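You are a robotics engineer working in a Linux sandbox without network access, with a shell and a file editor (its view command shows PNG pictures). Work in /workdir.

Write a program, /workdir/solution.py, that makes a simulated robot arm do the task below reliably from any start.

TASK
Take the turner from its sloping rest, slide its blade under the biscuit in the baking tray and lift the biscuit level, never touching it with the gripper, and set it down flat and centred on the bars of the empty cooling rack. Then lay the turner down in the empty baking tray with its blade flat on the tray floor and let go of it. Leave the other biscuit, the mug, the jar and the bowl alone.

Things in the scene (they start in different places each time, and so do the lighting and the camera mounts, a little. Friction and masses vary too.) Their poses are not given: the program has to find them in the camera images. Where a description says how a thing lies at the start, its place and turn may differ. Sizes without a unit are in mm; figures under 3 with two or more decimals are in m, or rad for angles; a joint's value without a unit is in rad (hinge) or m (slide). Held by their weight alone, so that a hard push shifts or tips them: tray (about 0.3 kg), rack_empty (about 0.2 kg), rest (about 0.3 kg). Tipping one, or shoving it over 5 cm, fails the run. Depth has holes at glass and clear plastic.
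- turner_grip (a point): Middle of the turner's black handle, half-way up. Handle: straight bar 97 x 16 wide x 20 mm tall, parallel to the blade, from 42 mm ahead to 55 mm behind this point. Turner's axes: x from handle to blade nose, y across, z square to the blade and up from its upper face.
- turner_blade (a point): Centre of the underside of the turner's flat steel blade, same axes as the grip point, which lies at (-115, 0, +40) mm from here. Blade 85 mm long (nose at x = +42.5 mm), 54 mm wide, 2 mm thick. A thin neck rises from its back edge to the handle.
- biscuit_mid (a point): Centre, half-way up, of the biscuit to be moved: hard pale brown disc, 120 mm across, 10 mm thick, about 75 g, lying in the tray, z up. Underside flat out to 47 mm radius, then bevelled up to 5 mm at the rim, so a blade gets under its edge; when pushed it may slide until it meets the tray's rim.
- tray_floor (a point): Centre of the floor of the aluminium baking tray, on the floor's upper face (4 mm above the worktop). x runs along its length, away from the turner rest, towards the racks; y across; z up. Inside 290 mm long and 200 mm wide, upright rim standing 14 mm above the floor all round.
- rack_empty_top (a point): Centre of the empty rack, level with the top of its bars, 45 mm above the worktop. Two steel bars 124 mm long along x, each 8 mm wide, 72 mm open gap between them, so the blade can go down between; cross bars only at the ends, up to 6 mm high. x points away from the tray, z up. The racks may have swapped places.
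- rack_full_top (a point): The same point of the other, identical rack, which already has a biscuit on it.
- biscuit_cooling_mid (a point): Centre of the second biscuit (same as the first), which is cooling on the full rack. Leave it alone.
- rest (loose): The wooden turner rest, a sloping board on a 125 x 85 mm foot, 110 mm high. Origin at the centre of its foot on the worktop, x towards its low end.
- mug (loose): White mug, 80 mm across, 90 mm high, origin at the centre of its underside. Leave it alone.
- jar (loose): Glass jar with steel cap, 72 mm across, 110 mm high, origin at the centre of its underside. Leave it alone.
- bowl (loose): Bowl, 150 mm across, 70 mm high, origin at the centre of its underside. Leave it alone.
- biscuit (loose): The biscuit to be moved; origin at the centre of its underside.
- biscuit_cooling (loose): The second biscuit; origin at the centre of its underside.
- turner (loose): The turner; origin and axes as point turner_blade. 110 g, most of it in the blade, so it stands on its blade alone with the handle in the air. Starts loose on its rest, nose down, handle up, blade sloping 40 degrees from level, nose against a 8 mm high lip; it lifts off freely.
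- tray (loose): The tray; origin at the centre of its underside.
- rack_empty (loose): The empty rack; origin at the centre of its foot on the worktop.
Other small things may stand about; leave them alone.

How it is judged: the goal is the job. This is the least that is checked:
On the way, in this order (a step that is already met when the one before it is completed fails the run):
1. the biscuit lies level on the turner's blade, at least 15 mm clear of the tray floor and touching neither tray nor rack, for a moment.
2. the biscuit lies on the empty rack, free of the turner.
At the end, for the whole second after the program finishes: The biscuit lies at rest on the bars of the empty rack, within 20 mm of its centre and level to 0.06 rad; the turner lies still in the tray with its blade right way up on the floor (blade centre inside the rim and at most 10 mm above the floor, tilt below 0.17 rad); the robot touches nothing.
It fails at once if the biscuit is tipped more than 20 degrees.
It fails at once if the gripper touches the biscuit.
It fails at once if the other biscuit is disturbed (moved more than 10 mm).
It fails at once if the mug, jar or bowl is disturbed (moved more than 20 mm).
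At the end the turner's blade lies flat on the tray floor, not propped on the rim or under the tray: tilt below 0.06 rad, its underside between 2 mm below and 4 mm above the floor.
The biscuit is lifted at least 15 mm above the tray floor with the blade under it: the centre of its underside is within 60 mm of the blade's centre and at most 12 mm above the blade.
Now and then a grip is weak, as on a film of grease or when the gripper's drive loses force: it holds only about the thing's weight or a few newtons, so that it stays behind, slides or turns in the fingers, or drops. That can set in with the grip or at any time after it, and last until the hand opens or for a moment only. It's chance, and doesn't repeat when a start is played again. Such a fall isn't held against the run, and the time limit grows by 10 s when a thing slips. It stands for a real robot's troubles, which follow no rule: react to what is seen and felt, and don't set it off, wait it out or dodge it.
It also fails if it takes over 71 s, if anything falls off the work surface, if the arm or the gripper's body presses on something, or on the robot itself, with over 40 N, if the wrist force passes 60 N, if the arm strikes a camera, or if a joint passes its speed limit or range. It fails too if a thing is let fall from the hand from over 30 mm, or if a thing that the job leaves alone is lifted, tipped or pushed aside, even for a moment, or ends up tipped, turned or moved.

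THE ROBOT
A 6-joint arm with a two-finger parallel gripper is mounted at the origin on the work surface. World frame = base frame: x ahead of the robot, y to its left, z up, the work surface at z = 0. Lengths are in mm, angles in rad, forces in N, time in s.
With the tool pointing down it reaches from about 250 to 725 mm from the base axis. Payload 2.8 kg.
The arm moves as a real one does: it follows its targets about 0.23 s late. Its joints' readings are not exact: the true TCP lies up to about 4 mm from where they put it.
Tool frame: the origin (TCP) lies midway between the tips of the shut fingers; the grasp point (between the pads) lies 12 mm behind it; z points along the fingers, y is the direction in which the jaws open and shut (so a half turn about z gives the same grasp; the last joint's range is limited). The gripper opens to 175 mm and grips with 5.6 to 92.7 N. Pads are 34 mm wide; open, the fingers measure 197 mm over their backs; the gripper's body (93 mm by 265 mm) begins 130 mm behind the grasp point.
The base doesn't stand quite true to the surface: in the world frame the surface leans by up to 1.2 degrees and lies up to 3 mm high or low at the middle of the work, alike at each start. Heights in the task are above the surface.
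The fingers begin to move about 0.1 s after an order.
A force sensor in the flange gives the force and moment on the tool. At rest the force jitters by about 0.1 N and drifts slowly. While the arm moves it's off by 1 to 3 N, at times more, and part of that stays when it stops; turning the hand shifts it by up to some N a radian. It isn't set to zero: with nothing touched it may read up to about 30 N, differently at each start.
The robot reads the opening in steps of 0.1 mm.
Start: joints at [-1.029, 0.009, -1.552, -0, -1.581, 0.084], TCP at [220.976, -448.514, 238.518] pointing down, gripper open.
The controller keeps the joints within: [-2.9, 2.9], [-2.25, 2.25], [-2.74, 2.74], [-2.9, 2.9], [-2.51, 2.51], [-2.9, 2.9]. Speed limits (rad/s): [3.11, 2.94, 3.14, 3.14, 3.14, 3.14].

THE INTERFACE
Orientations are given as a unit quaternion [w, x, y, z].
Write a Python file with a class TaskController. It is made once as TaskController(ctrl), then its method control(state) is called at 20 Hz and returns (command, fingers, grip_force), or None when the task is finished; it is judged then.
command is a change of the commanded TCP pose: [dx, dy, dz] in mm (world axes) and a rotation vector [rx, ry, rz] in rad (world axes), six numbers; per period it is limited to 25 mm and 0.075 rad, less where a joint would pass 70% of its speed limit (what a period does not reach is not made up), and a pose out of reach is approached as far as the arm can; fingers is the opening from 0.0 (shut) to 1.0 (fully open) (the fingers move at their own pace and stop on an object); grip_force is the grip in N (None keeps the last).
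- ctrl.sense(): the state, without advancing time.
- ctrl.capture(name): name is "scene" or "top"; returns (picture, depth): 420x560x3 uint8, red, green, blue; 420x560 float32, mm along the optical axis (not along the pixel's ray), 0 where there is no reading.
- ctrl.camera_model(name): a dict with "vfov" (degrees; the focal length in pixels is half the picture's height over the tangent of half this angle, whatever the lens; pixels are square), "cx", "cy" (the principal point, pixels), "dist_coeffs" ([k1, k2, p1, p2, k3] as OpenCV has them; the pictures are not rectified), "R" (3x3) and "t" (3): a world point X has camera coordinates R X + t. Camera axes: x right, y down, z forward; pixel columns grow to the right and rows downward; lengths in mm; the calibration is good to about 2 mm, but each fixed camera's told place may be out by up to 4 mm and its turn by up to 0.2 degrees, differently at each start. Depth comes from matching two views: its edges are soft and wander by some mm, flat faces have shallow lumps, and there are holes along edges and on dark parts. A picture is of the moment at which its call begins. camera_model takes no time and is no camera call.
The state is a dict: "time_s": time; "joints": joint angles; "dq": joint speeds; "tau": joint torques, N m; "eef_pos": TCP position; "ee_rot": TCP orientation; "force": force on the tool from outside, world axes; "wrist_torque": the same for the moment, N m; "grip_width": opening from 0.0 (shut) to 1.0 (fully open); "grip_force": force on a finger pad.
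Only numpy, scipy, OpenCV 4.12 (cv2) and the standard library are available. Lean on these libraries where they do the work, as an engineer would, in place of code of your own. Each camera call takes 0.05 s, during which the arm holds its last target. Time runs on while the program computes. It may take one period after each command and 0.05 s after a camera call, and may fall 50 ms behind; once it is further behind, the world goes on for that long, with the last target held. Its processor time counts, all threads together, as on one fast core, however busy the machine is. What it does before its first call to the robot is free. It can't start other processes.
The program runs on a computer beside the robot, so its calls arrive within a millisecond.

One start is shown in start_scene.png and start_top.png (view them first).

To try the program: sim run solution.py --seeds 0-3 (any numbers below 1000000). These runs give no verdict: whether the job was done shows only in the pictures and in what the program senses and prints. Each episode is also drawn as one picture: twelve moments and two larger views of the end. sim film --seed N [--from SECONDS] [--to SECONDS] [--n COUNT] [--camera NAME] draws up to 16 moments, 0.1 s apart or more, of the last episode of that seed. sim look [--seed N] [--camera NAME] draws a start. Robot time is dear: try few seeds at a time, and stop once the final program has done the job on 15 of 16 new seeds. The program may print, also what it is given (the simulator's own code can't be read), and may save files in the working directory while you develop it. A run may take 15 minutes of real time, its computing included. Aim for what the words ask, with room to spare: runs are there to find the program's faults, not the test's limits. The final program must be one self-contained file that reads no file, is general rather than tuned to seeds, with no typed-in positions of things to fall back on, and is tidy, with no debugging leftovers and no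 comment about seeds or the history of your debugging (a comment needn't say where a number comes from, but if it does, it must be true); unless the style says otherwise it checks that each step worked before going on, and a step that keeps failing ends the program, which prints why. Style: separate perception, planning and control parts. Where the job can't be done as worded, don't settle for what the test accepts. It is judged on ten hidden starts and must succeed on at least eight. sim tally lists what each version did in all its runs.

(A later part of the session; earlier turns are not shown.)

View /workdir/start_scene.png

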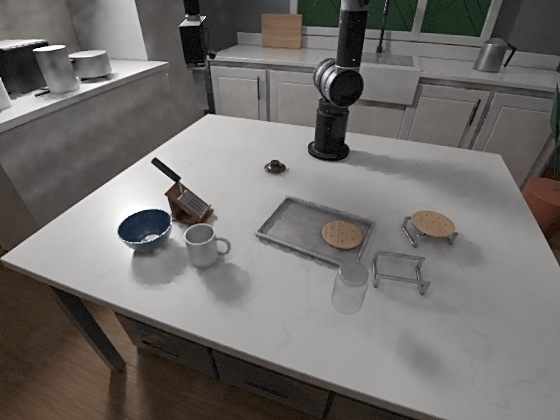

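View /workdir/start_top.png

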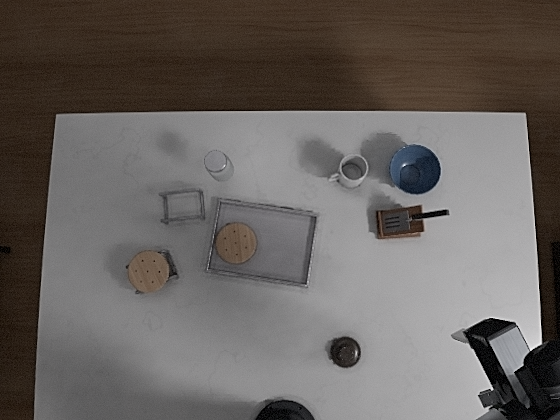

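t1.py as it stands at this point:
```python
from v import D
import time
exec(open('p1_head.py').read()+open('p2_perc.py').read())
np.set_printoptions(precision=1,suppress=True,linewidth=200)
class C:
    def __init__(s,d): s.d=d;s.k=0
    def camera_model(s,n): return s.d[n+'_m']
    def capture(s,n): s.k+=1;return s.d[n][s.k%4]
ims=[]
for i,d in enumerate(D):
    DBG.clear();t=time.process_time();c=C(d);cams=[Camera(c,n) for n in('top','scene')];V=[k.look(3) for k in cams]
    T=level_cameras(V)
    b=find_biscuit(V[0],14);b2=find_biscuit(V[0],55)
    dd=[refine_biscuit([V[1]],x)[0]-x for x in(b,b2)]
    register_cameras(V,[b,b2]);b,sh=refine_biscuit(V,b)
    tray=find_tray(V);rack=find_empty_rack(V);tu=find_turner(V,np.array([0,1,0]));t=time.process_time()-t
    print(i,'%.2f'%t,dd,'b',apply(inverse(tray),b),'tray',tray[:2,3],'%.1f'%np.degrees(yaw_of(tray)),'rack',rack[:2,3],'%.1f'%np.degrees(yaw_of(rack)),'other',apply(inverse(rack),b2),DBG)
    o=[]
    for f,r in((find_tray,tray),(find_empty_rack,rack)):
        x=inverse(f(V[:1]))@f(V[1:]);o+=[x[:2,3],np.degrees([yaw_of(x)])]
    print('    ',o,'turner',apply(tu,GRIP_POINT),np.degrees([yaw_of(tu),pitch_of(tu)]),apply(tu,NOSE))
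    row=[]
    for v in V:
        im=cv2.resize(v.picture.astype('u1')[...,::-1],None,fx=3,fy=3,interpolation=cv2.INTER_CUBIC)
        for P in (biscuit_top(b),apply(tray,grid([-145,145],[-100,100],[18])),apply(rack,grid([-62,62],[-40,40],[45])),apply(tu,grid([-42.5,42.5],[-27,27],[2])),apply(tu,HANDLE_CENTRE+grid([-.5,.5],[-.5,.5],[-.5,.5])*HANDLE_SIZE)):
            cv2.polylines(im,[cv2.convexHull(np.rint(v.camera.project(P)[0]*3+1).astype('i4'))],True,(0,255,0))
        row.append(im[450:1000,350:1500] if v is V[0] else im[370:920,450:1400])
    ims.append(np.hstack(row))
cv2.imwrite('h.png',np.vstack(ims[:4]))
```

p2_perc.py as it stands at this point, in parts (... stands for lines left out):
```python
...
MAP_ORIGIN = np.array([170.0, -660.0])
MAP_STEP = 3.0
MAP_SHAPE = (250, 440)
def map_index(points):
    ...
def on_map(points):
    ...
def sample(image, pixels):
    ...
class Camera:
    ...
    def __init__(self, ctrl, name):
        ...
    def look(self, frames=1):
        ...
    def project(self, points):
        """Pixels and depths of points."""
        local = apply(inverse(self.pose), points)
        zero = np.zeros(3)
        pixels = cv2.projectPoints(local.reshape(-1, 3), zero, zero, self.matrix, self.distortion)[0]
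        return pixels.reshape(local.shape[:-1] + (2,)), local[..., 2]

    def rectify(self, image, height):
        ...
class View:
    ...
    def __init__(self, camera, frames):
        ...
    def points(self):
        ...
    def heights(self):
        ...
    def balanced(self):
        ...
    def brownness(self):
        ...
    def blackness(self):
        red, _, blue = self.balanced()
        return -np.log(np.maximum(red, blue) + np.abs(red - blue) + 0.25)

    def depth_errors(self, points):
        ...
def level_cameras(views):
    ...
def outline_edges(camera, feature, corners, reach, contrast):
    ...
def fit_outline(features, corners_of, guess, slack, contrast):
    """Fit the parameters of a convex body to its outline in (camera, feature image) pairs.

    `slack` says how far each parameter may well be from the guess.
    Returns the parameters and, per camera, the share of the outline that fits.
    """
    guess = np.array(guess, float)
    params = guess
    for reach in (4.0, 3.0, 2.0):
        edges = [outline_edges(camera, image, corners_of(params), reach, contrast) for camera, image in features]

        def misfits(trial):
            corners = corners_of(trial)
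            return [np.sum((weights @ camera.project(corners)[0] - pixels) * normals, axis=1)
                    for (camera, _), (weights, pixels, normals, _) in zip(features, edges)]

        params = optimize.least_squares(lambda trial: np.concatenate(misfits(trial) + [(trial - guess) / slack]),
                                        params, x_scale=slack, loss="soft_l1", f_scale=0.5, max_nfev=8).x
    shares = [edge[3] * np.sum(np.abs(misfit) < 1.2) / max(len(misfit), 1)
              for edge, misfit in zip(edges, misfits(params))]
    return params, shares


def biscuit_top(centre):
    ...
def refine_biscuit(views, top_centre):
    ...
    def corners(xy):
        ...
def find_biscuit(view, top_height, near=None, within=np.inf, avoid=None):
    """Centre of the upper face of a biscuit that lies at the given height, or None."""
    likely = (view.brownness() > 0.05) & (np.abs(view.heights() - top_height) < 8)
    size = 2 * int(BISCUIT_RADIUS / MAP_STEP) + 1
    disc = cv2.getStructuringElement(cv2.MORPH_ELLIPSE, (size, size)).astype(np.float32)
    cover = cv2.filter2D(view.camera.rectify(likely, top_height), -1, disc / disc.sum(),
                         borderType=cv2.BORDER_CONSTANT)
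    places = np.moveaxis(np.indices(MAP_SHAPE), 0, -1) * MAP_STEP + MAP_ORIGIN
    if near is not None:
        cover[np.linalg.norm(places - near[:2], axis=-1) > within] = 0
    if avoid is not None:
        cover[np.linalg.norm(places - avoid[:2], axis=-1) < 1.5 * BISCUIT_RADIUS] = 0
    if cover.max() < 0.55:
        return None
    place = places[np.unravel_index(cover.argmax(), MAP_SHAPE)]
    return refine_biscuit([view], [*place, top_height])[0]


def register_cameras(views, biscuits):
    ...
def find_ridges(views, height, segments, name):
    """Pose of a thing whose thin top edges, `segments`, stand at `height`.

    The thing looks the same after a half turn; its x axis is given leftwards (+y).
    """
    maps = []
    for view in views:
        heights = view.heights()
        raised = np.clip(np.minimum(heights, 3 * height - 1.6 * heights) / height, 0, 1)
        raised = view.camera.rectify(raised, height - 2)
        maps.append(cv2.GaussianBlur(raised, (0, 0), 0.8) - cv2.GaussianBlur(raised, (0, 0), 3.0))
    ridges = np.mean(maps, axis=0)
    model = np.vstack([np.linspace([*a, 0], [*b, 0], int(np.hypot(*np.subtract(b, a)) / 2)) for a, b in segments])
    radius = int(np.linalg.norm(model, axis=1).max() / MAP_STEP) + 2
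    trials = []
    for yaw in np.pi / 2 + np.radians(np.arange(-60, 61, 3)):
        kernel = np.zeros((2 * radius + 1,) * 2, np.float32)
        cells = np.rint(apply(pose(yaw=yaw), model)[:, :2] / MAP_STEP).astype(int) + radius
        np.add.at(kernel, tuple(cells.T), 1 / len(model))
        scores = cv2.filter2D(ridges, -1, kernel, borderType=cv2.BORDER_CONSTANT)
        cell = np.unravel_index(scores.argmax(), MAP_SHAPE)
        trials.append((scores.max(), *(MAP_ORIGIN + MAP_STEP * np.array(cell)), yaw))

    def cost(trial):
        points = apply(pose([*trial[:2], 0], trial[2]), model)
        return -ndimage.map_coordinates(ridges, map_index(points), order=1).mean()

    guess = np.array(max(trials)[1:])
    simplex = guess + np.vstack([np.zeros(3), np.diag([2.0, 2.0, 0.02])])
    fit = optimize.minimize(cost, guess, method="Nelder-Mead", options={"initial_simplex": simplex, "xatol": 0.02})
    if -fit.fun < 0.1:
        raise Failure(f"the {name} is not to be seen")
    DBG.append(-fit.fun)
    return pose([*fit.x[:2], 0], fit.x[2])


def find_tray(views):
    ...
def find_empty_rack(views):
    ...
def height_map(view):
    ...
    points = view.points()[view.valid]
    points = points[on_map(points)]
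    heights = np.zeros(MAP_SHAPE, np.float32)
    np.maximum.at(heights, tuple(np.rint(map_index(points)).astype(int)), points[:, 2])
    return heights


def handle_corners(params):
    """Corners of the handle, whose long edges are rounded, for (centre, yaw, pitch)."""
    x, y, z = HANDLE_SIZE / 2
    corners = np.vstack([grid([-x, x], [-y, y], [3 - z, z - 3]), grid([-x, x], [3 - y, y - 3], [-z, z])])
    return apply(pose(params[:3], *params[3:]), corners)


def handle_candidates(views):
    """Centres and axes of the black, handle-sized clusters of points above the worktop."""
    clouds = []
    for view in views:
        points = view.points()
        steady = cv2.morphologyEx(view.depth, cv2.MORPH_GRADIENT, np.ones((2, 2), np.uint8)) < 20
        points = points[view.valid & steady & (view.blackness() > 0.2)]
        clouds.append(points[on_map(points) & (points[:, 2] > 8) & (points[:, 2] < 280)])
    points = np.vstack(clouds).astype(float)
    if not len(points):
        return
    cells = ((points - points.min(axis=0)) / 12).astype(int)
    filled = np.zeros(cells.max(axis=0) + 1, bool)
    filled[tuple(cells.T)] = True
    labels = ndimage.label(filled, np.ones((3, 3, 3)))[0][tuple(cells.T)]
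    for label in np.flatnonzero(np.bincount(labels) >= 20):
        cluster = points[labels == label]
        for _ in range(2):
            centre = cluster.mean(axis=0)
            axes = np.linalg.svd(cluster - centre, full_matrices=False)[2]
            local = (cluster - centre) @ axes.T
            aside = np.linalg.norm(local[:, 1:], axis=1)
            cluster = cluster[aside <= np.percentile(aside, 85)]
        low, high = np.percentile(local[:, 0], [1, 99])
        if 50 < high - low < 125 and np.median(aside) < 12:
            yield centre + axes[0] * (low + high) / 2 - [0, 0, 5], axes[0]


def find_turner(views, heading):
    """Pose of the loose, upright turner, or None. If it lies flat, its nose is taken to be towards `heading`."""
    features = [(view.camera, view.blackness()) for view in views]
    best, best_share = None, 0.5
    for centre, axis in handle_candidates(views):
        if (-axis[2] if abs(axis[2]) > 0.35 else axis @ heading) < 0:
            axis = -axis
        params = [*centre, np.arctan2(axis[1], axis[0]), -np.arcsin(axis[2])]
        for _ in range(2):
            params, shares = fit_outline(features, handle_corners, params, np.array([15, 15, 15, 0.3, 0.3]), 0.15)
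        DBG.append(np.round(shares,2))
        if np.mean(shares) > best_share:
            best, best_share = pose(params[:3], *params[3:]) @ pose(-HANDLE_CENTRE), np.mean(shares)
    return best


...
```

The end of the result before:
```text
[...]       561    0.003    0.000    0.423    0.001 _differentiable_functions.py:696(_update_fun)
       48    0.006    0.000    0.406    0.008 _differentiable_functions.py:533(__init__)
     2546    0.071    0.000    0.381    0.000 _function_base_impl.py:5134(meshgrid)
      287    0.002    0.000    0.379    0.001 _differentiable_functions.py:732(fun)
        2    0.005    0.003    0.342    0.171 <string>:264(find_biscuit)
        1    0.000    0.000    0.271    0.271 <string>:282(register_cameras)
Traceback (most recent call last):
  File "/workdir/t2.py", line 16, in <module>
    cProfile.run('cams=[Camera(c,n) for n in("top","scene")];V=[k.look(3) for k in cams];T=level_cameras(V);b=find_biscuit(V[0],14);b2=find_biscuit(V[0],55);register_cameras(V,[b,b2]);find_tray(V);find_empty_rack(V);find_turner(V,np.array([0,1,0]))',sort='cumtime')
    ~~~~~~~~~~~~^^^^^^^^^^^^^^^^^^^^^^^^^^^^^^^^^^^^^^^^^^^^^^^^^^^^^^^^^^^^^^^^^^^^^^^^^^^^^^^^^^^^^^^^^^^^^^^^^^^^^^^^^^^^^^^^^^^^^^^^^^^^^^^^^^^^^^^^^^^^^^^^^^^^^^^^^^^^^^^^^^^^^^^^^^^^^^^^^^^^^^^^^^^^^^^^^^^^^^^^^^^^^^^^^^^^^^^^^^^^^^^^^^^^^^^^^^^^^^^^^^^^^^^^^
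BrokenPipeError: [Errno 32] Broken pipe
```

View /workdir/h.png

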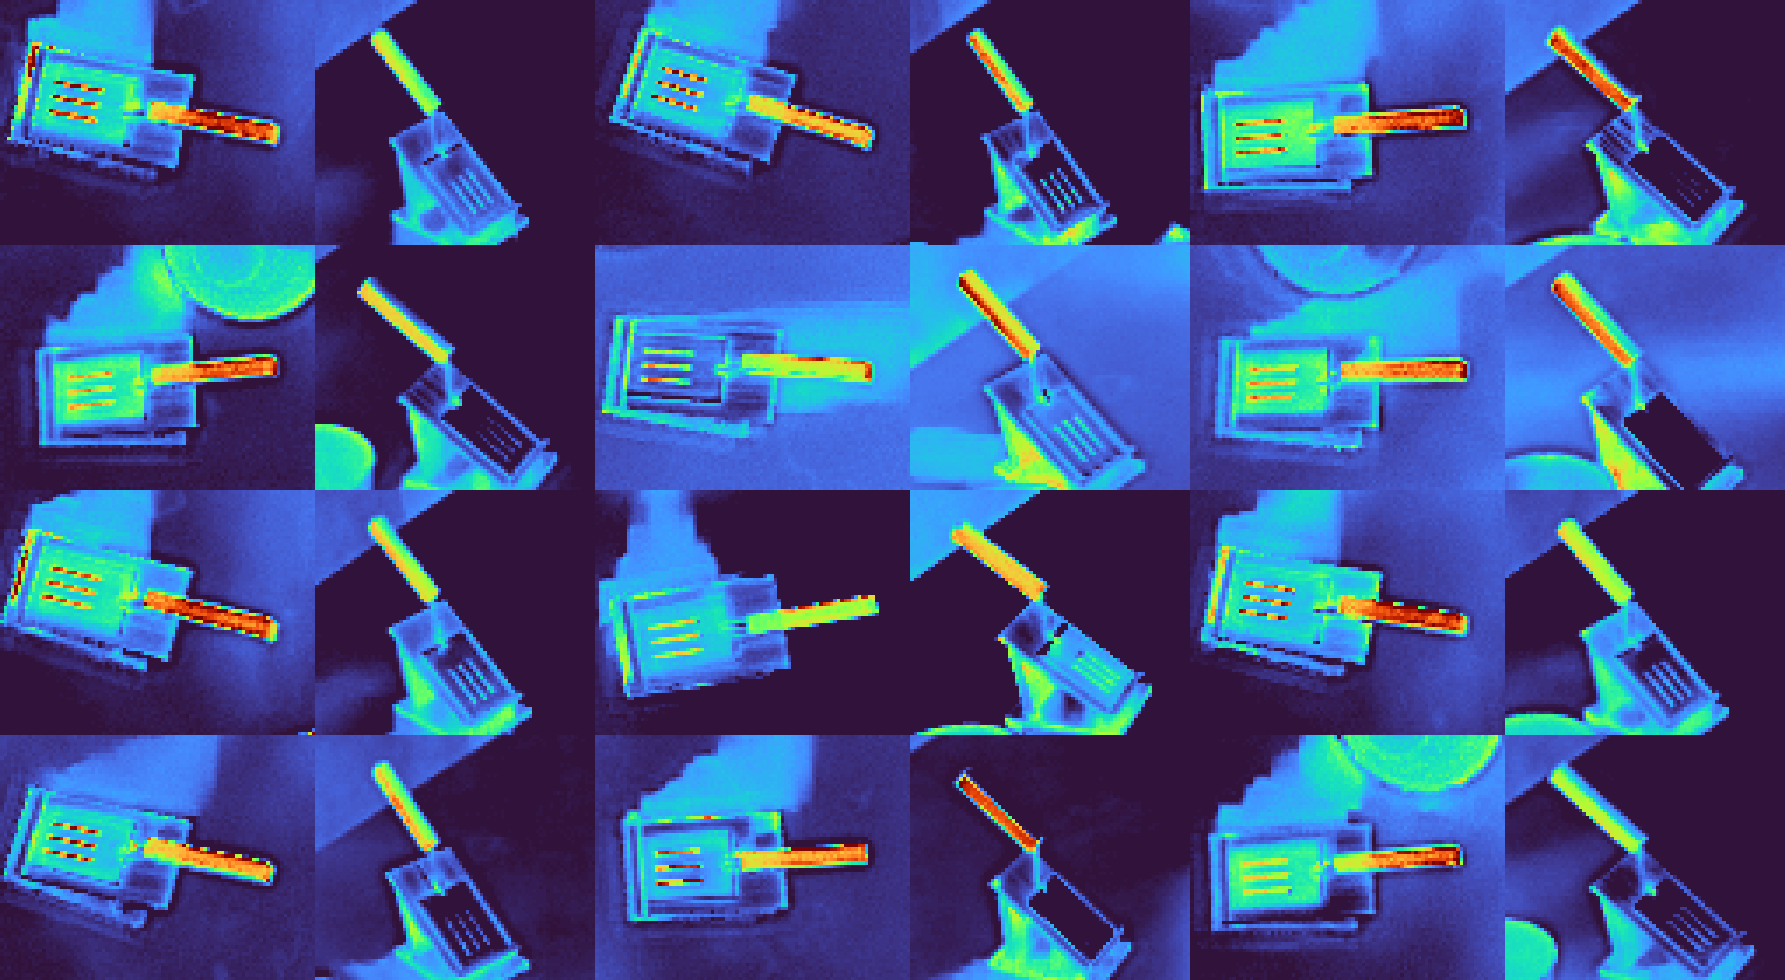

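```bash
cd /workdir; python3 - <<'E'
s=open('p2_perc.py').read()
def rep(a,b):
    global s
    assert a in s,a
    s=s.replace(a,b)
rep('''        local = apply(inverse(self.pose), points)
        zero = np.zeros(3)
        pixels = cv2.projectPoints(local.reshape(-1, 3), zero, zero, self.matrix, self.distortion)[0]
        return pixels.reshape(local.shape[:-1] + (2,)), local[..., 2]
''','''        local = (points - self.pose[:3, 3]) @ self.pose[:3, :3]
        zero = np.zeros(3)
        return cv2.projectPoints(local, zero, zero, self.matrix, self.distortion)[0][:, 0], local[:, 2]
''')
rep("return -np.log(np.maximum(red, blue) + np.abs(red - blue) + 0.25)","return -np.sqrt(np.maximum(red, blue) + np.abs(red - blue) + 0.1)")
rep('''    radius = int(np.linalg.norm(model, axis=1).max() / MAP_STEP) + 2
''','''    step = 2 * MAP_STEP
    radius = int(np.linalg.norm(model, axis=1).max() / step) + 2
    coarse = np.pad(cv2.pyrDown(ridges), radius)
''')
rep("np.arange(-60, 61, 3)","np.arange(-48, 49, 3)")
rep("[:, :2] / MAP_STEP).astype(int) + radius","[:, :2] / step).astype(int) + radius")
rep('''cv2.filter2D(ridges, -1, kernel, borderType=cv2.BORDER_CONSTANT)
        cell = np.unravel_index(scores.argmax(), MAP_SHAPE)
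        trials.append((scores.max(), *(MAP_ORIGIN + MAP_STEP * np.array(cell)), yaw))''','''cv2.matchTemplate(coarse, kernel, cv2.TM_CCORR)
        cell = np.unravel_index(scores.argmax(), scores.shape)
        trials.append((scores.max(), *(MAP_ORIGIN + step * np.array(cell)), yaw))''')
rep('''    cover = cv2.filter2D(view.camera.rectify(likely, top_height), -1, disc / disc.sum(),
                         borderType=cv2.BORDER_CONSTANT)''','''    cover = cv2.matchTemplate(np.pad(view.camera.rectify(likely, top_height), size // 2), disc / disc.sum(), cv2.TM_CCORR)''')
rep("max_nfev=8","max_nfev=4")
rep('''def handle_corners(params):
    """Corners of the handle, whose long edges are rounded, for (centre, yaw, pitch)."""
    x, y, z = HANDLE_SIZE / 2
    corners = np.vstack([grid([-x, x], [-y, y], [3 - z, z - 3]), grid([-x, x], [3 - y, y - 3], [-z, z])])
    return apply(pose(params[:3], *params[3:]), corners)
''','''HANDLE_CORNERS = np.vstack([grid([-1, 1], [-1, 1], [-0.7, 0.7]), grid([-1, 1], [-0.6, 0.6], [-1, 1])]) * HANDLE_SIZE / 2


def handle_corners(params):
    """Corners of the handle, whose long edges are rounded, for (centre, yaw, pitch)."""
    return apply(pose(params[:3], *params[3:]), HANDLE_CORNERS)
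''')
rep('''        points = points[view.valid & steady & (view.blackness() > 0.2)]
''','''        bars = cv2.morphologyEx(view.blackness(), cv2.MORPH_OPEN, np.ones((3, 3), np.uint8))
        bars = cv2.morphologyEx(bars, cv2.MORPH_TOPHAT, np.ones((11, 11), np.uint8))
        points = points[view.valid & steady & (bars > 0.14) & (view.blackness() > -0.85)]
''')
rep("0.3, 0.3]), 0.15)","0.3, 0.3]), 0.08)")
rep("        DBG.append(np.round(shares,2))","        DBG.append(np.round(shares,2).tolist())")
rep("DBG.append(-fit.fun)","DBG.append(round(float(-fit.fun),2))")
open('p2_perc.py','w').write(s)
E
OMP_NUM_THREADS=1 python3 t1.py
```

View /workdir/h.png

```text
0 1.49 [array([-6.8, -3.9,  0. ]), array([-4.9, -2.3,  0. ])] b [72.8 26.1 14. ] tray [480.4  33. ] 81.5 rack [567.6 363.4] 99.4 other [-218.5  -92.7   55. ] [0.21, 0.33, [0.35, 0.47], [0.92, 0.98], [0.54, 0.66], [0.32, 0.46], [0.85, 0.6]]
     [array([ 1.7, -2. ]), array([0.7]), array([-1.1, -2.1]), array([-0.3])] turner [ 423.3 -411.   155.9] [75.8 41.7] [ 445.7 -322.7   21.3]
1 1.62 [array([-5. , -2.9,  0. ]), array([-7., -1.,  0.])] b [64.9 13.5 14. ] tray [526.  -62.8] 83.1 rack [622.  222.5] 97.2 other [160.5 219.3  55. ] [0.23, 0.34, [0.4, 0.56], [0.98, 0.98], [0.65, 0.75], [0.73, 0.63], [0.09, 0.54], [0.48, 0.57], [0.4, 0.57]]
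     [array([ 0.1, -1.3]), array([-0.3]), array([ 1.8, -1.3]), array([-1.1])] turner [ 407.  -382.5  157.5] [70.2 40.6] [ 438.7 -294.5   24.6]
2 1.20 [array([0.9, 1.1, 0. ]), array([-2.9,  1.3,  0. ])] b [47.6 -4.3 14. ] tray [503.3 -84.3] 91.6 rack [407.7 219.6] 98.2 other [ 147.4 -189.5   55. ] [0.22, 0.3, [0.52, 0.47], [0.17, 0.61], [0.96, 0.53], [0.27, 0.52]]
     [array([1.9, 0.6]), array([-0.2]), array([ 0.5, -1.2]), array([0.1])] turner [ 554.2 -457.3  154.3] [91.4 42.8] [ 552.1 -368.8   18. ]
3 1.70 [array([2.4, 0.7, 0. ]), array([ 1.6, -1.3,  0. ])] b [65.7 -7.6 14. ] tray [676.8  99.8] 82.8 rack [562.  354.2] 102.5 other [-59.3 117.9  55. ] [0.23, 0.33, [0.35, 0.57], [0.4, 0.4], [0.5, 0.46], [0.96, 0.47], [0.27, 0.5], [0.24, 0.34], [0.58, 0.2]]
     [array([1.2, 1.3]), array([0.7]), array([-0. ,  0.5]), array([-0.])] turner [ 557.1 -340.1  152.7] [91.  41.9] [ 555.5 -249.7   17.6]
4 1.05 [array([ 4. , -0.4,  0. ]), array([ 3.4, -2.8,  0. ])] b [55.6 -5.  14. ] tray [597.7 -62.4] 97.6 rack [595.4 219.6] 98.3 other [152.7  54.8  55. ] [0.23, 0.32, [0.95, 0.96], [0.6, 0.57], [0.62, 0.48], [0.32, 0.22]]
     [array([-0.9,  2.1]), array([-0.1]), array([-1.7,  2.8]), array([0.5])] turner [ 508.5 -481.5  158.9] [78.4 40.5] [ 527.3 -389.6   26.2]
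5 0.83 [array([7.1, 0.3, 0. ]), array([3.1, 1.6, 0. ])] b [46.2 -7.9 14. ] tray [559.3 -48. ] 86.4 rack [539.8 332.2] 95.0 other [-152.4 -108.    55. ] [0.23, 0.32, [0.95, 0.83], [0.4, 0.55]]
     [array([-0.6, -0. ]), array([0.3]), array([-0.9,  2.1]), array([-0.2])] turner [ 574.9 -385.6  157.3] [83.8 39.8] [ 585.2 -290.7   25.8]
6 1.71 [array([0.4, 1.8, 0. ]), array([5.2, 1.8, 0. ])] b [54.8 22.6 14. ] tray [444.2  27.7] 85.4 rack [401.8 378.4] 108.7 other [ -32.6 -137.8   55. ] [0.22, 0.33, [0.3, 0.42], [0.91, 0.5], [0.95, 1.0], [0.52, 0.66], [0.32, 0.5]]
     [array([0.1, 0.1]), array([0.1]), array([ 2.2, -1. ]), array([1.6])] turner [ 424.5 -442.2  159.4] [72.9 41.4] [ 451.5 -354.5   25.3]
7 1.75 [array([ 3.2, -0. ,  0. ]), array([ 3.9, -1.7,  0. ])] b [82.4  7.9 14. ] tray [476.7  69.6] 88.0 rack [371.3 334.1] 99.7 other [ -32.9 -155.7   55. ] [0.22, 0.3, [0.25, 0.43], [0.44, 0.52], [0.48, 0.47], [0.27, 0.52], [1.0, 0.94]]
     [array([ 1.6, -0.9]), array([0.4]), array([ 1.6, -2.1]), array([1.2])] turner [ 529.3 -448.7  157.6] [99.1 40.7] [ 514.6 -356.6   24.5]
8 1.55 [array([-1.3,  2.8,  0. ]), array([-0.3,  3. ,  0. ])] b [73.8 -8.  14. ] tray [514.5 -34.4] 94.9 rack [655.2 294.2] 103.7 other [ 81.3 218.2  55. ] [0.2, 0.35, [0.33, 0.78], [0.54, 0.31], [0.31, 0.41], [0.97, 1.0], [0.51, 0.72], [0.32, 0.48], [0.86, 0.46]]
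     [array([ 1.6, -2.5]), array([0.4]), array([ 1.5, -1. ]), array([-0.2])] turner [ 500.5 -427.8  158.4] [77.8 41.1] [ 520.1 -337.6   24.6]
9 1.72 [array([-7.9, -4. ,  0. ]), array([-7.3, -1.5,  0. ])] b [68.  23.9 14. ] tray [521.6 -69.8] 95.0 rack [578.2 358. ] 105.3 other [-69.  236.9  55. ] [0.22, 0.34, [0.15, 0.56], [0.72, 0.76], [0.98, 1.0], [0.56, 0.78]]
     [array([-0.2, -0.6]), array([0.2]), array([-0.9,  1.2]), array([0.1])] turner [ 484.  -469.3  157.5] [69.2 41.3] [ 516.6 -383.4   23.5]
10 0.96 [array([ 3.7, -3. ,  0. ]), array([-1.5, -1.1,  0. ])] b [48.4 23.9 14. ] tray [497.1  52.8] 82.0 rack [421.9 406.4] 102.0 other [-105.2 -160.7   55. ] [0.21, 0.3, [1.0, 0.62], [0.38, 0.45]]
     [array([ 0.2, -1.9]), array([0.4]), array([-0.2, -1.5]), array([1.3])] turner [ 441.8 -333.2  153.6] [92.3 44. ] [ 438.3 -247.8   15.4]
11 1.06 [array([-0.4,  4.6,  0. ]), array([-0.8,  5.3,  0. ])] b [ 61.5 -20.8  14. ] tray [588.8 -28.1] 83.9 rack [388.4 239.1] 107.3 other [  -2.7 -232.7   55. ] [0.23, 0.28, [0.76, 0.7], [0.19, 0.38], [0.83, 0.44]]
     [array([ 1. , -1.1]), array([0.5]), array([ 2.4, -1.9]), array([1.9])] turner [487.6 -81.    9.9] [82.2 -1.1] [509.2  75.8 -27. ]
```

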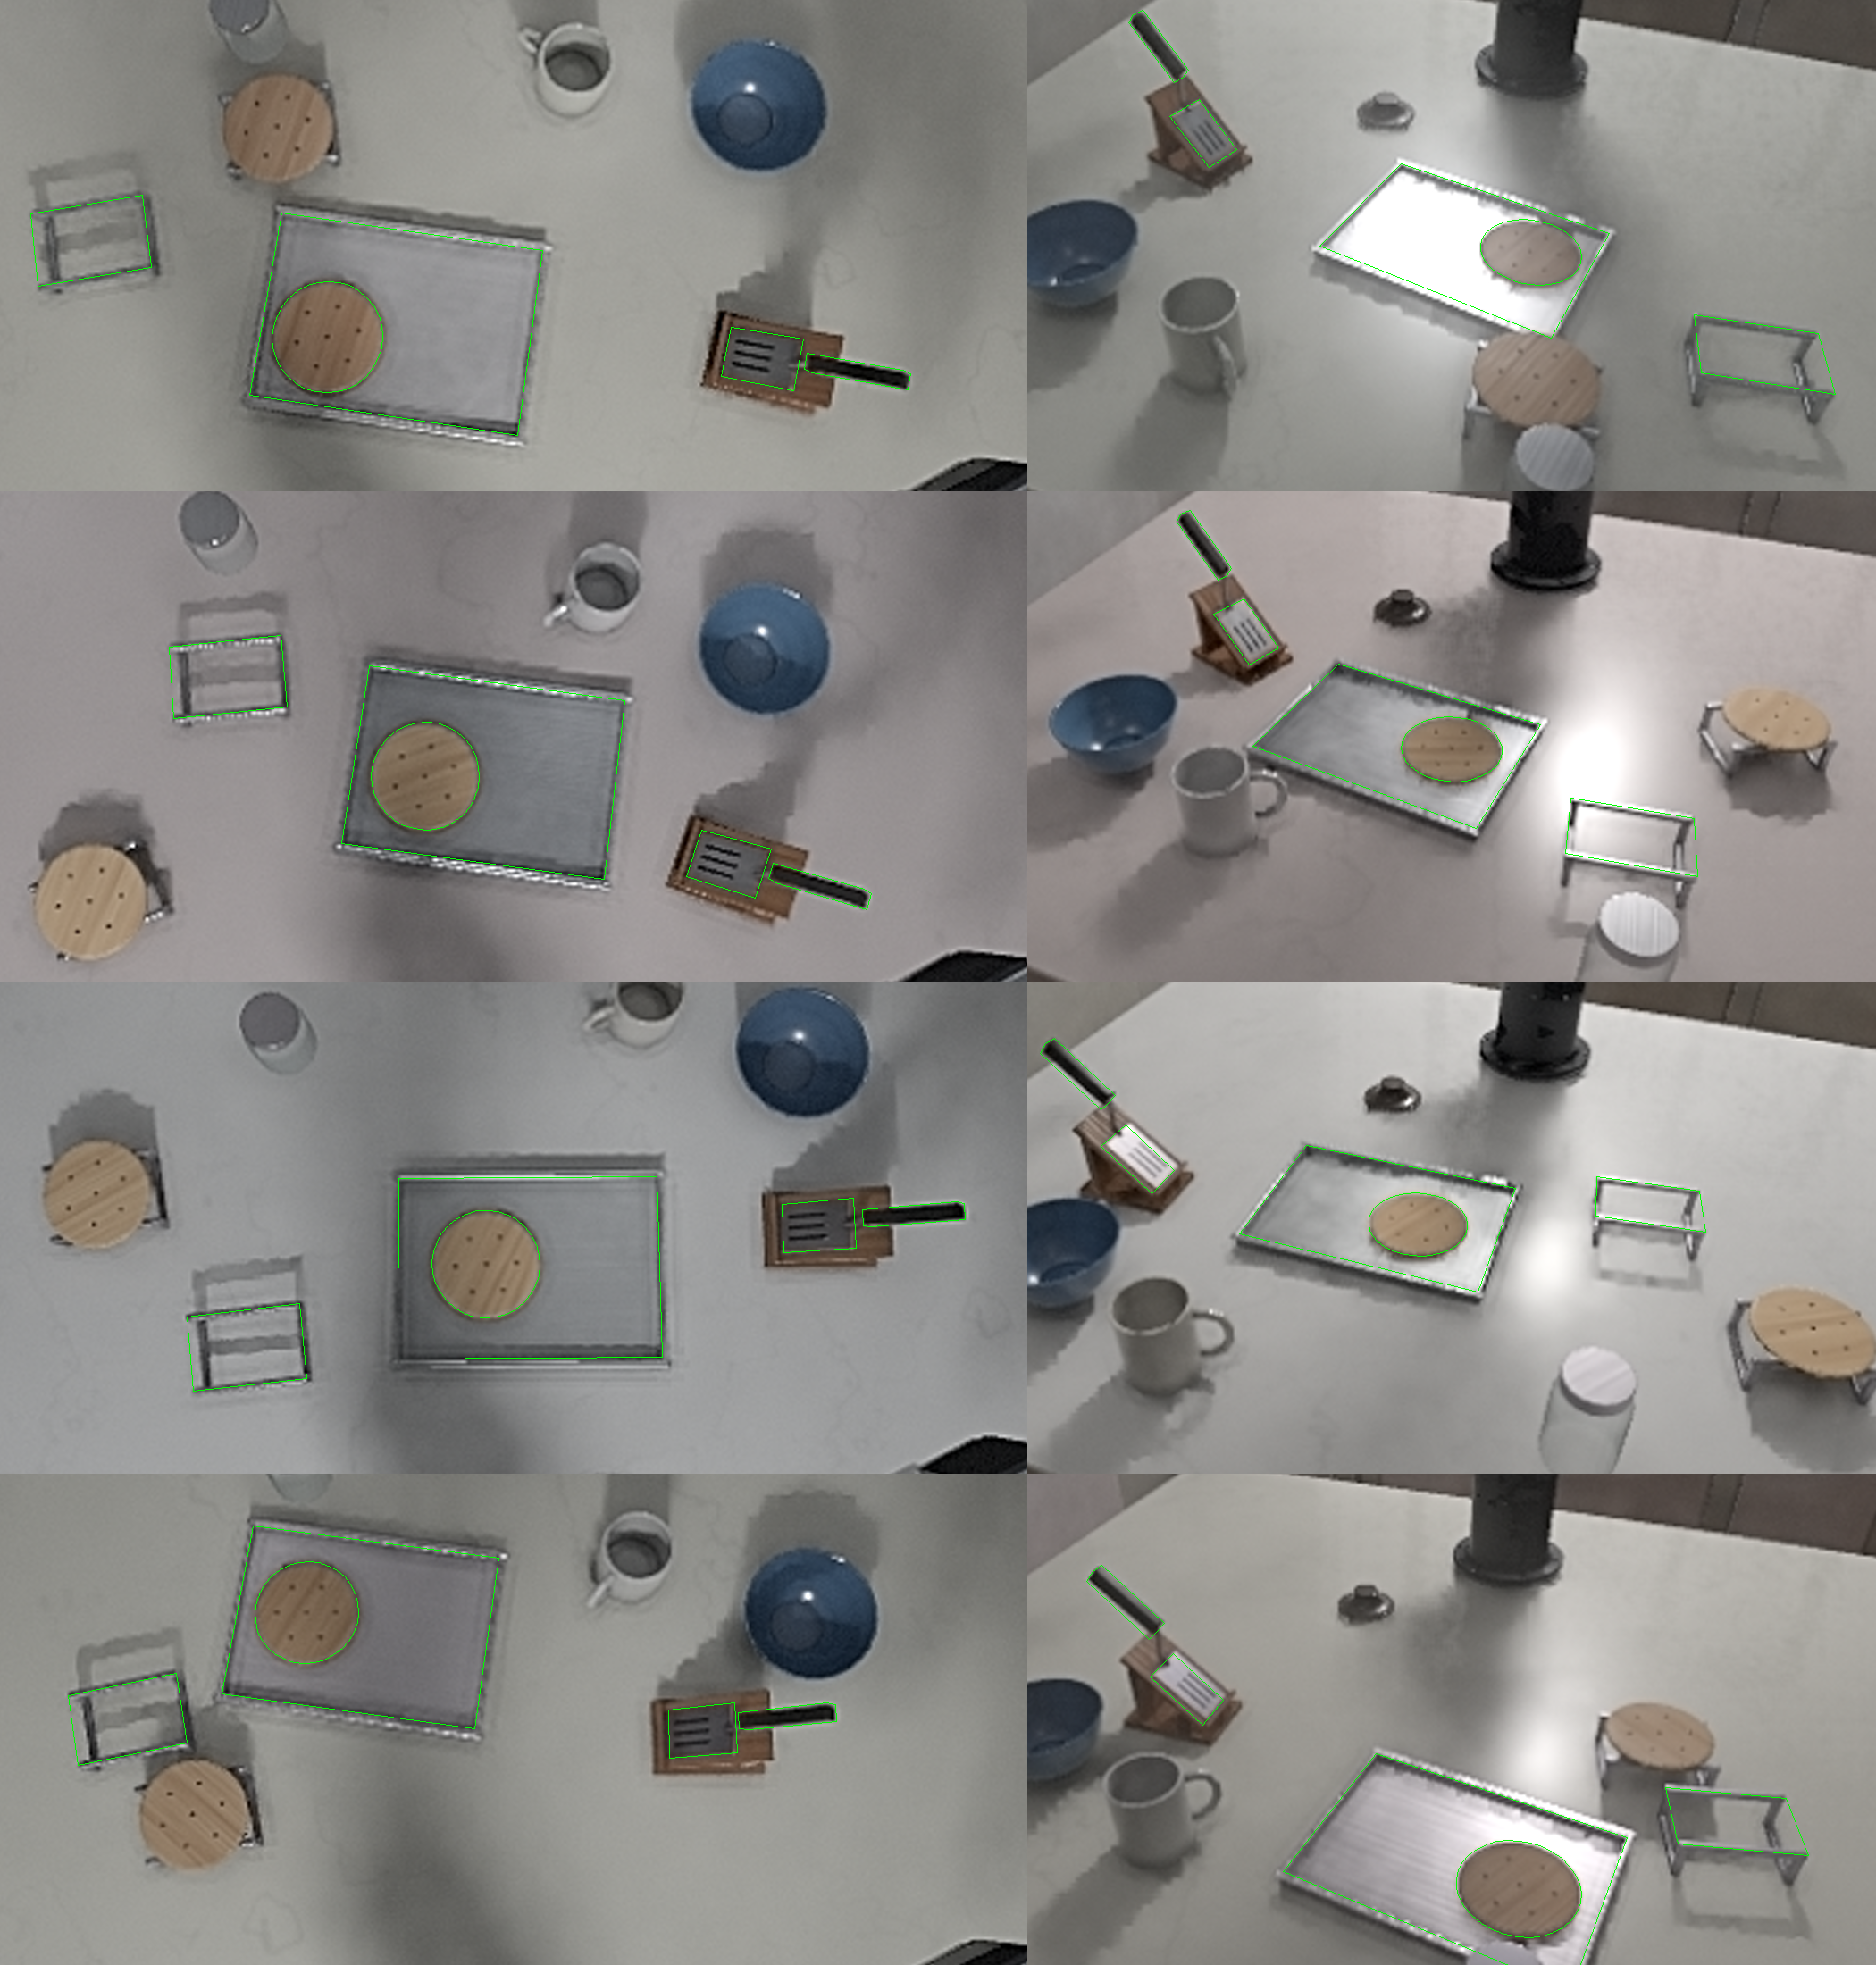

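```bash
cd /workdir; python3 - <<'E'
s=open('p2_perc.py').read()
def rep(a,b):
    global s
    assert a in s,a
    s=s.replace(a,b)
rep("def handle_candidates(views):","def handle_candidates(views, lowest):")
rep("(points[:, 2] > 8)","(points[:, 2] > lowest)")
rep("def find_turner(views, heading):","def find_turner(views, heading, lowest=115):")
rep("handle_candidates(views):\n        if","handle_candidates(views, lowest):\n        if")
open('p2_perc.py','w').write(s)
E
cat > t3.py <<'E'
exec(open('t1.py').read().split('ims=[]')[0])
VV=[]
for i,d in enumerate(D):
    c=C(d);cams=[Camera(c,n) for n in('top','scene')];V=[k.look(3) for k in cams];T=level_cameras(V)
    register_cameras(V,[find_biscuit(V[0],14),find_biscuit(V[0],55)]);VV.append(V)
a=np.linspace(0,2*np.pi,12,endpoint=False)
for L,ry,rz in((48.5,8,10),(48.5,8,8),(48.5,9,9),(48.5,8,9),(47,8,10),(50,8,10)):
    HANDLE_CORNERS=np.vstack([np.c_[np.full(12,x),ry*np.cos(a),rz*np.sin(a)] for x in(-L,L)])
    R=[]
    for V in VV:
        DBG.clear();tu=find_turner(V,np.array([0,1,0]))
        if tu is None: print('none');continue
        R.append([apply(tu,GRIP_POINT)[2],np.degrees(pitch_of(tu)),*(100*np.array(max(DBG,key=sum))),len(DBG)])
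    print(L,ry,rz,np.mean(R,0),np.std(R,0),np.min(R,0))
E
OMP_NUM_THREADS=1 python3 t3.py
```

```text
48.5 8 10 [156.5  41.   99.2  95.2   1. ] [2.4 1.2 1.5 5.7 0. ] [152.3  39.4  95.   79.    1. ]
48.5 8 8 [156.3  40.8  99.4  94.2   1. ] [2.7 1.1 1.9 8.6 0. ] [151.9  39.4  93.   73.    1. ]
48.5 9 9 [156.3  41.1  96.1  93.8   1. ] [2.4 1.  3.4 8.7 0. ] [152.  40.  90.  75.   1.]
48.5 8 9 [156.3  41.   99.6  94.    1. ] [2.6 1.2 1.4 7.6 0. ] [151.9  39.   95.   76.    1. ]
47 8 10 [156.7  40.   99.7  93.1   1. ] [ 2.5  0.9  1.1 10.   0. ] [152.1  37.9  96.   73.    1. ]
50 8 10 [155.7  42.3  97.   84.6   1. ] [2.9 1.5 3.1 7.9 0. ] [151.   40.4  90.   71.    1. ]
```

```bash
cd /workdir; python3 - <<'E'
s=open('p2_perc.py').read()
a=s.index('HANDLE_CORNERS = ');b=s.index('def handle_corners')
s=s[:a]+'''HANDLE_CORNERS = np.array([[x, np.cos(angle), np.sin(angle)] for x in (-1, 1)
                           for angle in np.radians(np.arange(0, 360, 30))]) * HANDLE_SIZE / 2


'''+s[b:]
open('p2_perc.py','w').write(s)
E
cat > exp_ctl.py <<'E'
HAND_TO_TCP = pose([0,0,-PAD_SETBACK], pitch=np.pi)
def coords(m):
    return np.r_[m[:3,3], Rotation.from_matrix(m[:3,:3]).as_euler("ZYX")]
class TaskController:
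    def __init__(s,ctrl):
        s.ctrl=ctrl; s.g=s.run(); s.fing=1.; s.force=70.
    def control(s,st):
        s.state=st
        return next(s.g,None)
    def measured(s):
        m=np.eye(4);m[:3,:3]=Rotation.from_quat(np.roll(s.state['ee_rot'],-1)).as_matrix();m[:3,3]=s.state['eef_pos']
        return inverse(s.table)@m@inverse(HAND_TO_TCP)
    def step(s,h):
        a,b=[s.table@x@HAND_TO_TCP for x in(s.hand,h)];s.hand=h
        s.ctrl.note(cmd=coords(h),meas=coords(s.measured()))
        return np.r_[b[:3,3]-a[:3,3],Rotation.from_matrix(b[:3,:3]@a[:3,:3].T).as_rotvec()],s.fing,s.force
    def wait(s,t):
        for _ in range(round(t/PERIOD)): yield s.step(s.hand)
    def move(s,goals,v=250,w=0.8,off=np.eye(4),ramp=.4,stop=None):
        K=np.array([coords(s.hand@off)]+[coords(g) for g in goals]);d=np.diff(K,axis=0)
        T=np.r_[0,np.cumsum(np.maximum(np.linalg.norm(d[:,:3],axis=1)/v,np.linalg.norm(d[:,3:],axis=1)/w)+1e-6)]
        n=max(1,round(ramp/PERIOD));t=np.arange(-n+2,T[-1]/PERIOD+n)*PERIOD
        P=np.array([np.convolve(np.interp(t,T,k),np.ones(n)/n,'valid') for k in K.T]).T
        for p in P:
            yield s.step(pose(p[:3],*p[3:])@inverse(off))
            if stop and stop(): return True
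    def mark(s,n):
        print(n,round(s.state['time_s'],2),np.round(coords(s.measured())-coords(s.hand),3),s.state['force'].round(2),s.state['wrist_torque'].round(3),round(s.state['grip_width']*175,1),round(s.state['grip_force'],1),s.state['joints'].round(2))
        s.ctrl.note(mark=n)
    def snap(s,n):
        yield from s.wait(.6);s.mark(n);[c.look(2) for c in s.cams]
    def run(s):
        np.set_printoptions(suppress=True,linewidth=200)
        s.cams=[Camera(s.ctrl,n) for n in('top','scene')];V=[k.look(3) for k in s.cams]
        s.table=level_cameras(V);b=find_biscuit(V[0],14);register_cameras(V,[b,find_biscuit(V[0],55)]);b=refine_biscuit(V,b)[0]
        tray=find_tray(V);rack=find_empty_rack(V);tu=find_turner(V,np.array([0,1,0]))
        s.state=s.ctrl.sense();s.hand=s.measured();s.ctrl.note(cams=[(c.pose,c.white) for c in s.cams],table=s.table,tray=tray,rack=rack,b=b)
        g=pose(apply(tu,GRIP_POINT),yaw_of(tu),REST_SLOPE);off=pose(-GRIP_POINT);nose=off@pose(NOSE)
        s.mark('start');s.fing=50/175
        yield from s.move([pose([0,0,20])@g@pose([0,0,70]),g@pose([0,0,50])])
        yield from s.move([g],v=100);yield from s.wait(.4);s.mark('at')
        s.fing=0;yield from s.wait(1);s.mark('closed')
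        yield from s.move([g@pose([-3,0,25])],v=60);yield from s.snap('lifted')
        bt=apply(inverse(tray),b)
        def T(x,z,p=0.04): return tray@pose([x,bt[1],z],pitch=p)
        x0=bt[0]-72
        yield from s.move([pose(g[:3,3]+[0,0,50],yaw_of(g),0.),pose([0,0,110])@T(x0,45,0)@inverse(nose),T(x0,45,0)@inverse(nose)]);yield from s.snap('hover')
        yield from s.move([T(x0,16)],v=60,off=nose);yield from s.wait(.6);s.mark('low')
        f0=s.state['force'][2]
        yield from s.move([T(x0,-8)],v=6,off=nose,ramp=.1,stop=lambda:s.state['force'][2]-f0>3.5)
        z=(s.measured()@nose)[2,3];print('touch',z,(s.hand@nose)[2,3]);s.mark('touch')
        yield from s.move([T(x0,z+1.0)],v=30,off=nose,ramp=.05);yield from s.snap('touched')
        yield from s.move([T(107,z+1.0)],v=45,off=nose);yield from s.snap('slid')
        yield from s.move([T(104,z+4,0),T(100,75,0)],v=50,w=.1,off=nose);yield from s.snap('up')
        def R(x,z): return rack@pose([x,0,z])
        yield from s.move([R(22,75)],v=150,off=nose,ramp=.6);yield from s.snap('over')
        yield from s.move([R(22,30)],v=30,off=nose);yield from s.snap('down')
        yield from s.move([R(-75,30),R(-80,80)],v=100,off=nose);yield from s.snap('out')
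        yield from s.move([tray@pose([90,0,80]),tray@pose([90,0,z+1])],v=100,off=nose);yield from s.snap('park')
        s.fing=50/175;yield from s.wait(.7)
        yield from s.move([pose([0,0,100])@s.hand]);yield from s.snap('end')
E
cat > wrap.py <<'E'

import pickle as _pk, time as _tm, traceback as _tb
_TC=TaskController
class _Rec:
    def __init__(s,c): s.c=c;s.log=[];s.t=0
    def sense(s): return s.c.sense()
    def camera_model(s,n):
        m=s.c.camera_model(n);s.log.append(('model',s.t,n,m));return m
    def capture(s,n):
        r=s.c.capture(n);s.log.append(('cap',s.t,n,r));return r
    def note(s,**k): s.log.append(('note',s.t,k))
class TaskController:
    def __init__(s,c): s.r=_Rec(c);s.t=_TC(s.r)
    def control(s,st):
        s.r.t=st['time_s'];s.r.log.append(('state',s.r.t,dict(st)))
        try: o=s.t.control(st)
        except Exception: print(_tb.format_exc());o=None
        if o is None or st['time_s']>100:
            f='/workdir/logs/%d.pkl'%(_tm.time()*100%1e7);print('log',f,'t',round(st['time_s'],1));_pk.dump(s.r.log,open(f,'wb'));return None
        return o
E
mkdir -p logs; cat p1_head.py p2_perc.py exp_ctl.py wrap.py > exp.py; sim run exp.py --seeds 0-0
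```

```text
seed 0: stopped at 34.99 s: the program stopped with an error, or used up its computing time (34.99 s, 0.24 s of it while the program computed)
  peaks (forces smoothed over 0.04 s; joint_speed as a share of its limit): {'wrist_N': 4.35, 'joint_speed': 0.51}
  printed:
    Traceback (most recent call last):
      File "/workdir/exp.py", line 483, in control
        f='/workdir/logs/%d.pkl'%(_tm.time()*100%1e7);print('log',f,'t',round(st['time_s'],1));_pk.dump(s.r.log,open(f,'wb'));return None
                                                                                               ~~~~~~~~^^^^^^^^^^^^^^^^^^^^^^
    OSError: [Errno 27] File too large
    start 0.54 [0. 0. 0. 0. 0. 0.] [  5.92  11.53 -19.11] [ 0.354 -0.024  0.09 ] 174.9 0.0 [-1.03  0.01 -1.55  0.   -1.58  0.08]
    at 3.64 [ 0.393 -0.109  0.941 -0.     0.001 -0.001] [ 11.58   4.9  -24.42] [ 2.026 -0.536  0.328] 50.1 0.0 [-0.27  0.14 -1.87 -0.76 -1.24  1.87]
    closed 4.64 [ 0.296 -0.299  0.539 -0.001  0.001 -0.001] [ 12.     5.42 -24.75] [ 2.222 -0.636  0.362] 16.0 11.5 [-0.27  0.14 -1.87 -0.76 -1.23  1.87]
    lifted 6.04 [ 0.071 -0.37   0.526 -0.     0.001  0.   ] [ 11.89   4.35 -26.05] [ 2.147 -0.589  0.315] 15.7 70.0 [-0.24  0.12 -1.84 -0.74 -1.28  1.86]
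    hover 9.69 [ 0.366 -0.205  1.156 -0.     0.001 -0.001] [ 11.87   8.64 -20.06] [ 0.281 -0.196  0.117] 15.7 70.0 [-0.17 -0.08 -1.98 -0.01 -1.23  1.55]
    low 11.34 [ 0.17  -0.375  0.679 -0.     0.001 -0.   ] [ 11.53   8.7  -20.67] [ 0.422 -0.202  0.144] 15.7 70.0 [-0.13 -0.06 -2.01 -0.05 -1.18  1.61]
    touch 7.183623543625082 5.350002662499335
    touch 13.14 [ 0.241 -0.261  2.014  0.     0.001 -0.   ] [ 11.57   8.   -17.04] [ 0.691 -0.186  0.207] 15.7 70.0 [-0.13 -0.04 -2.02 -0.05 -1.16  1.61]
    touched 13.84 [-0.708 -0.13  -0.719 -0.     0.001  0.002] [ 12.29   8.33 -18.03] [ 0.81  -0.458  0.084] 15.7 70.0 [-0.13 -0.04 -2.02 -0.05 -1.16  1.61]
    slid 17.39 [ 0.125 -0.51   0.621 -0.     0.002 -0.   ] [ 11.95   7.24 -21.08] [ 0.23  -0.188  0.129] 15.7 70.0 [ 0.11 -0.03 -2.01 -0.05 -1.17  1.85]
    up 20.24 [ 0.061 -0.276  0.49   0.     0.001  0.   ] [ 11.64   8.64 -20.99] [ 0.206 -0.173  0.126] 15.7 70.0 [ 0.06 -0.1  -1.94 -0.01 -1.3   1.78]
    over 23.39 [ 0.135 -0.441  0.73  -0.     0.001 -0.   ] [  8.47  10.19 -21.34] [ 0.2   -0.096  0.104] 15.7 70.0 [ 0.44  0.43 -1.35 -0.01 -1.36  1.85]
    down 26.09 [ 0.053  0.038  0.68   0.001  0.001 -0.   ] [  8.81  10.19 -19.79] [ 0.306 -0.105  0.112] 15.7 70.0 [ 0.44  0.46 -1.4  -0.01 -1.28  1.85]
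    out 28.74 [ 0.055 -0.299  0.42   0.     0.001  0.   ] [  8.84  10.39 -20.69] [ 0.319 -0.11   0.123] 15.7 70.0 [ 0.28  0.38 -1.39 -0.01 -1.36  1.69]
    park 32.49 [ 0.239 -0.149  0.757 -0.     0.001 -0.   ] [ 11.72   8.71 -20.08] [ 0.306 -0.178  0.13 ] 15.7 70.0 [ 0.02  0.04 -1.95 -0.01 -1.15  1.75]
    end 34.79 [-0.071 -0.987  0.231 -0.002  0.002  0.001] [ 11.73   8.85 -19.37] [ 0.398 -0.22   0.123] 50.1 0.0 [ 0.02 -0.05 -1.83 -0.01 -1.36  1.75]
    log /workdir/logs/1690983.pkl t 34.8
seed 0 drawn, picture: /workdir/pics/film_13_0.png
1 run
```

View /workdir/pics/film_13_0.png

```bash
cd /workdir; ls -la logs; df -h . | tail -1
```

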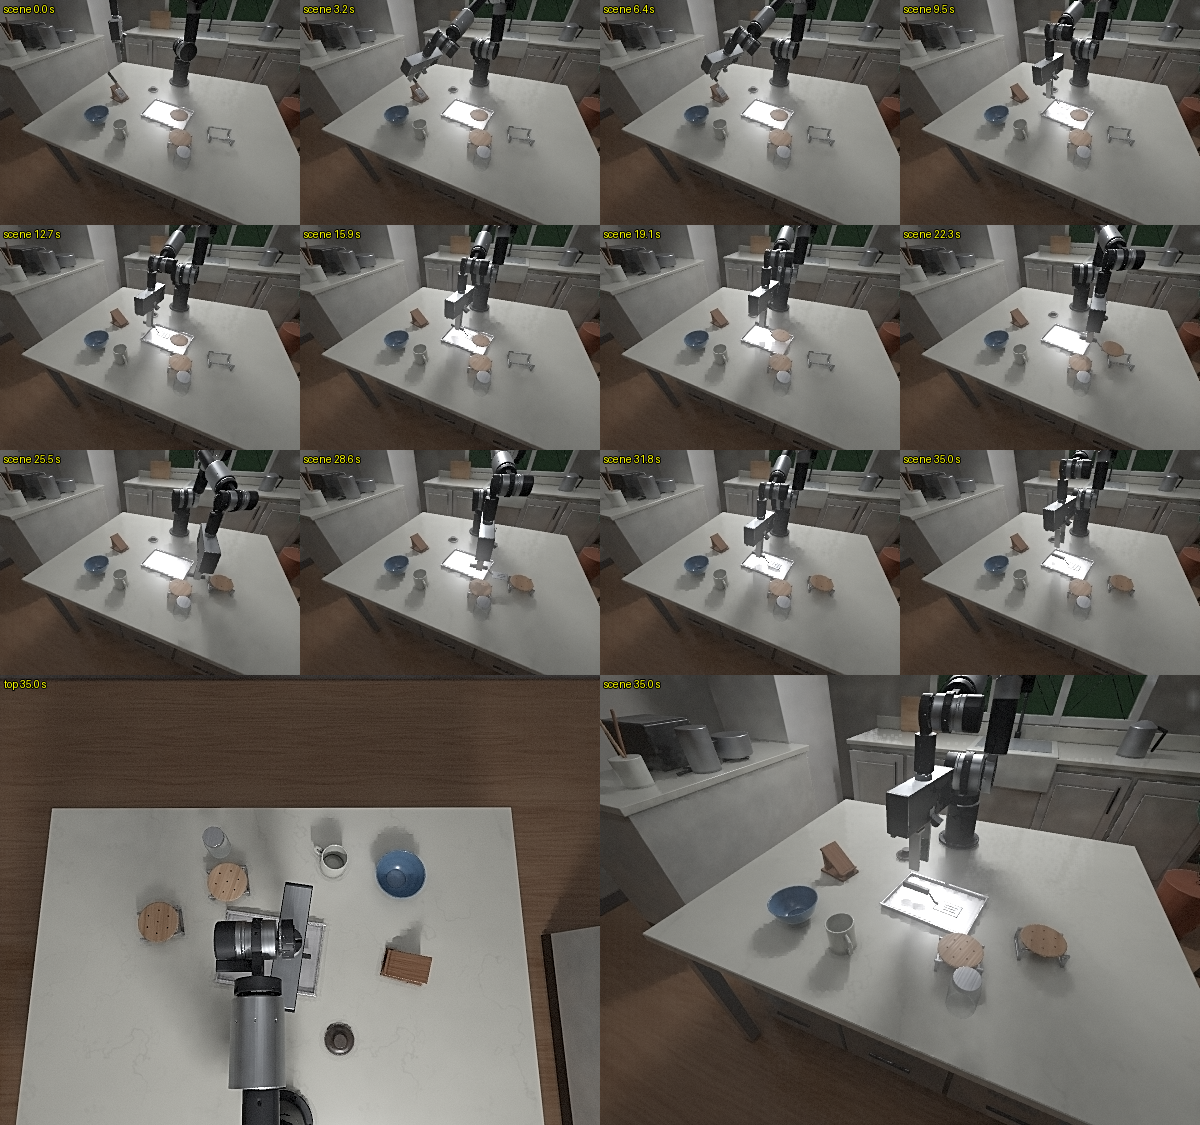

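```text
total 65544
drwxr-xr-x 2 agent agent     4096 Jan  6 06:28 .
drwxr-xr-x 5 agent agent     4096 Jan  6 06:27 ..
-rw-r--r-- 1 agent agent 67108864 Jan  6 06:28 1690983.pkl
/dev/vda        252G  2.1G   80G   3% /
```

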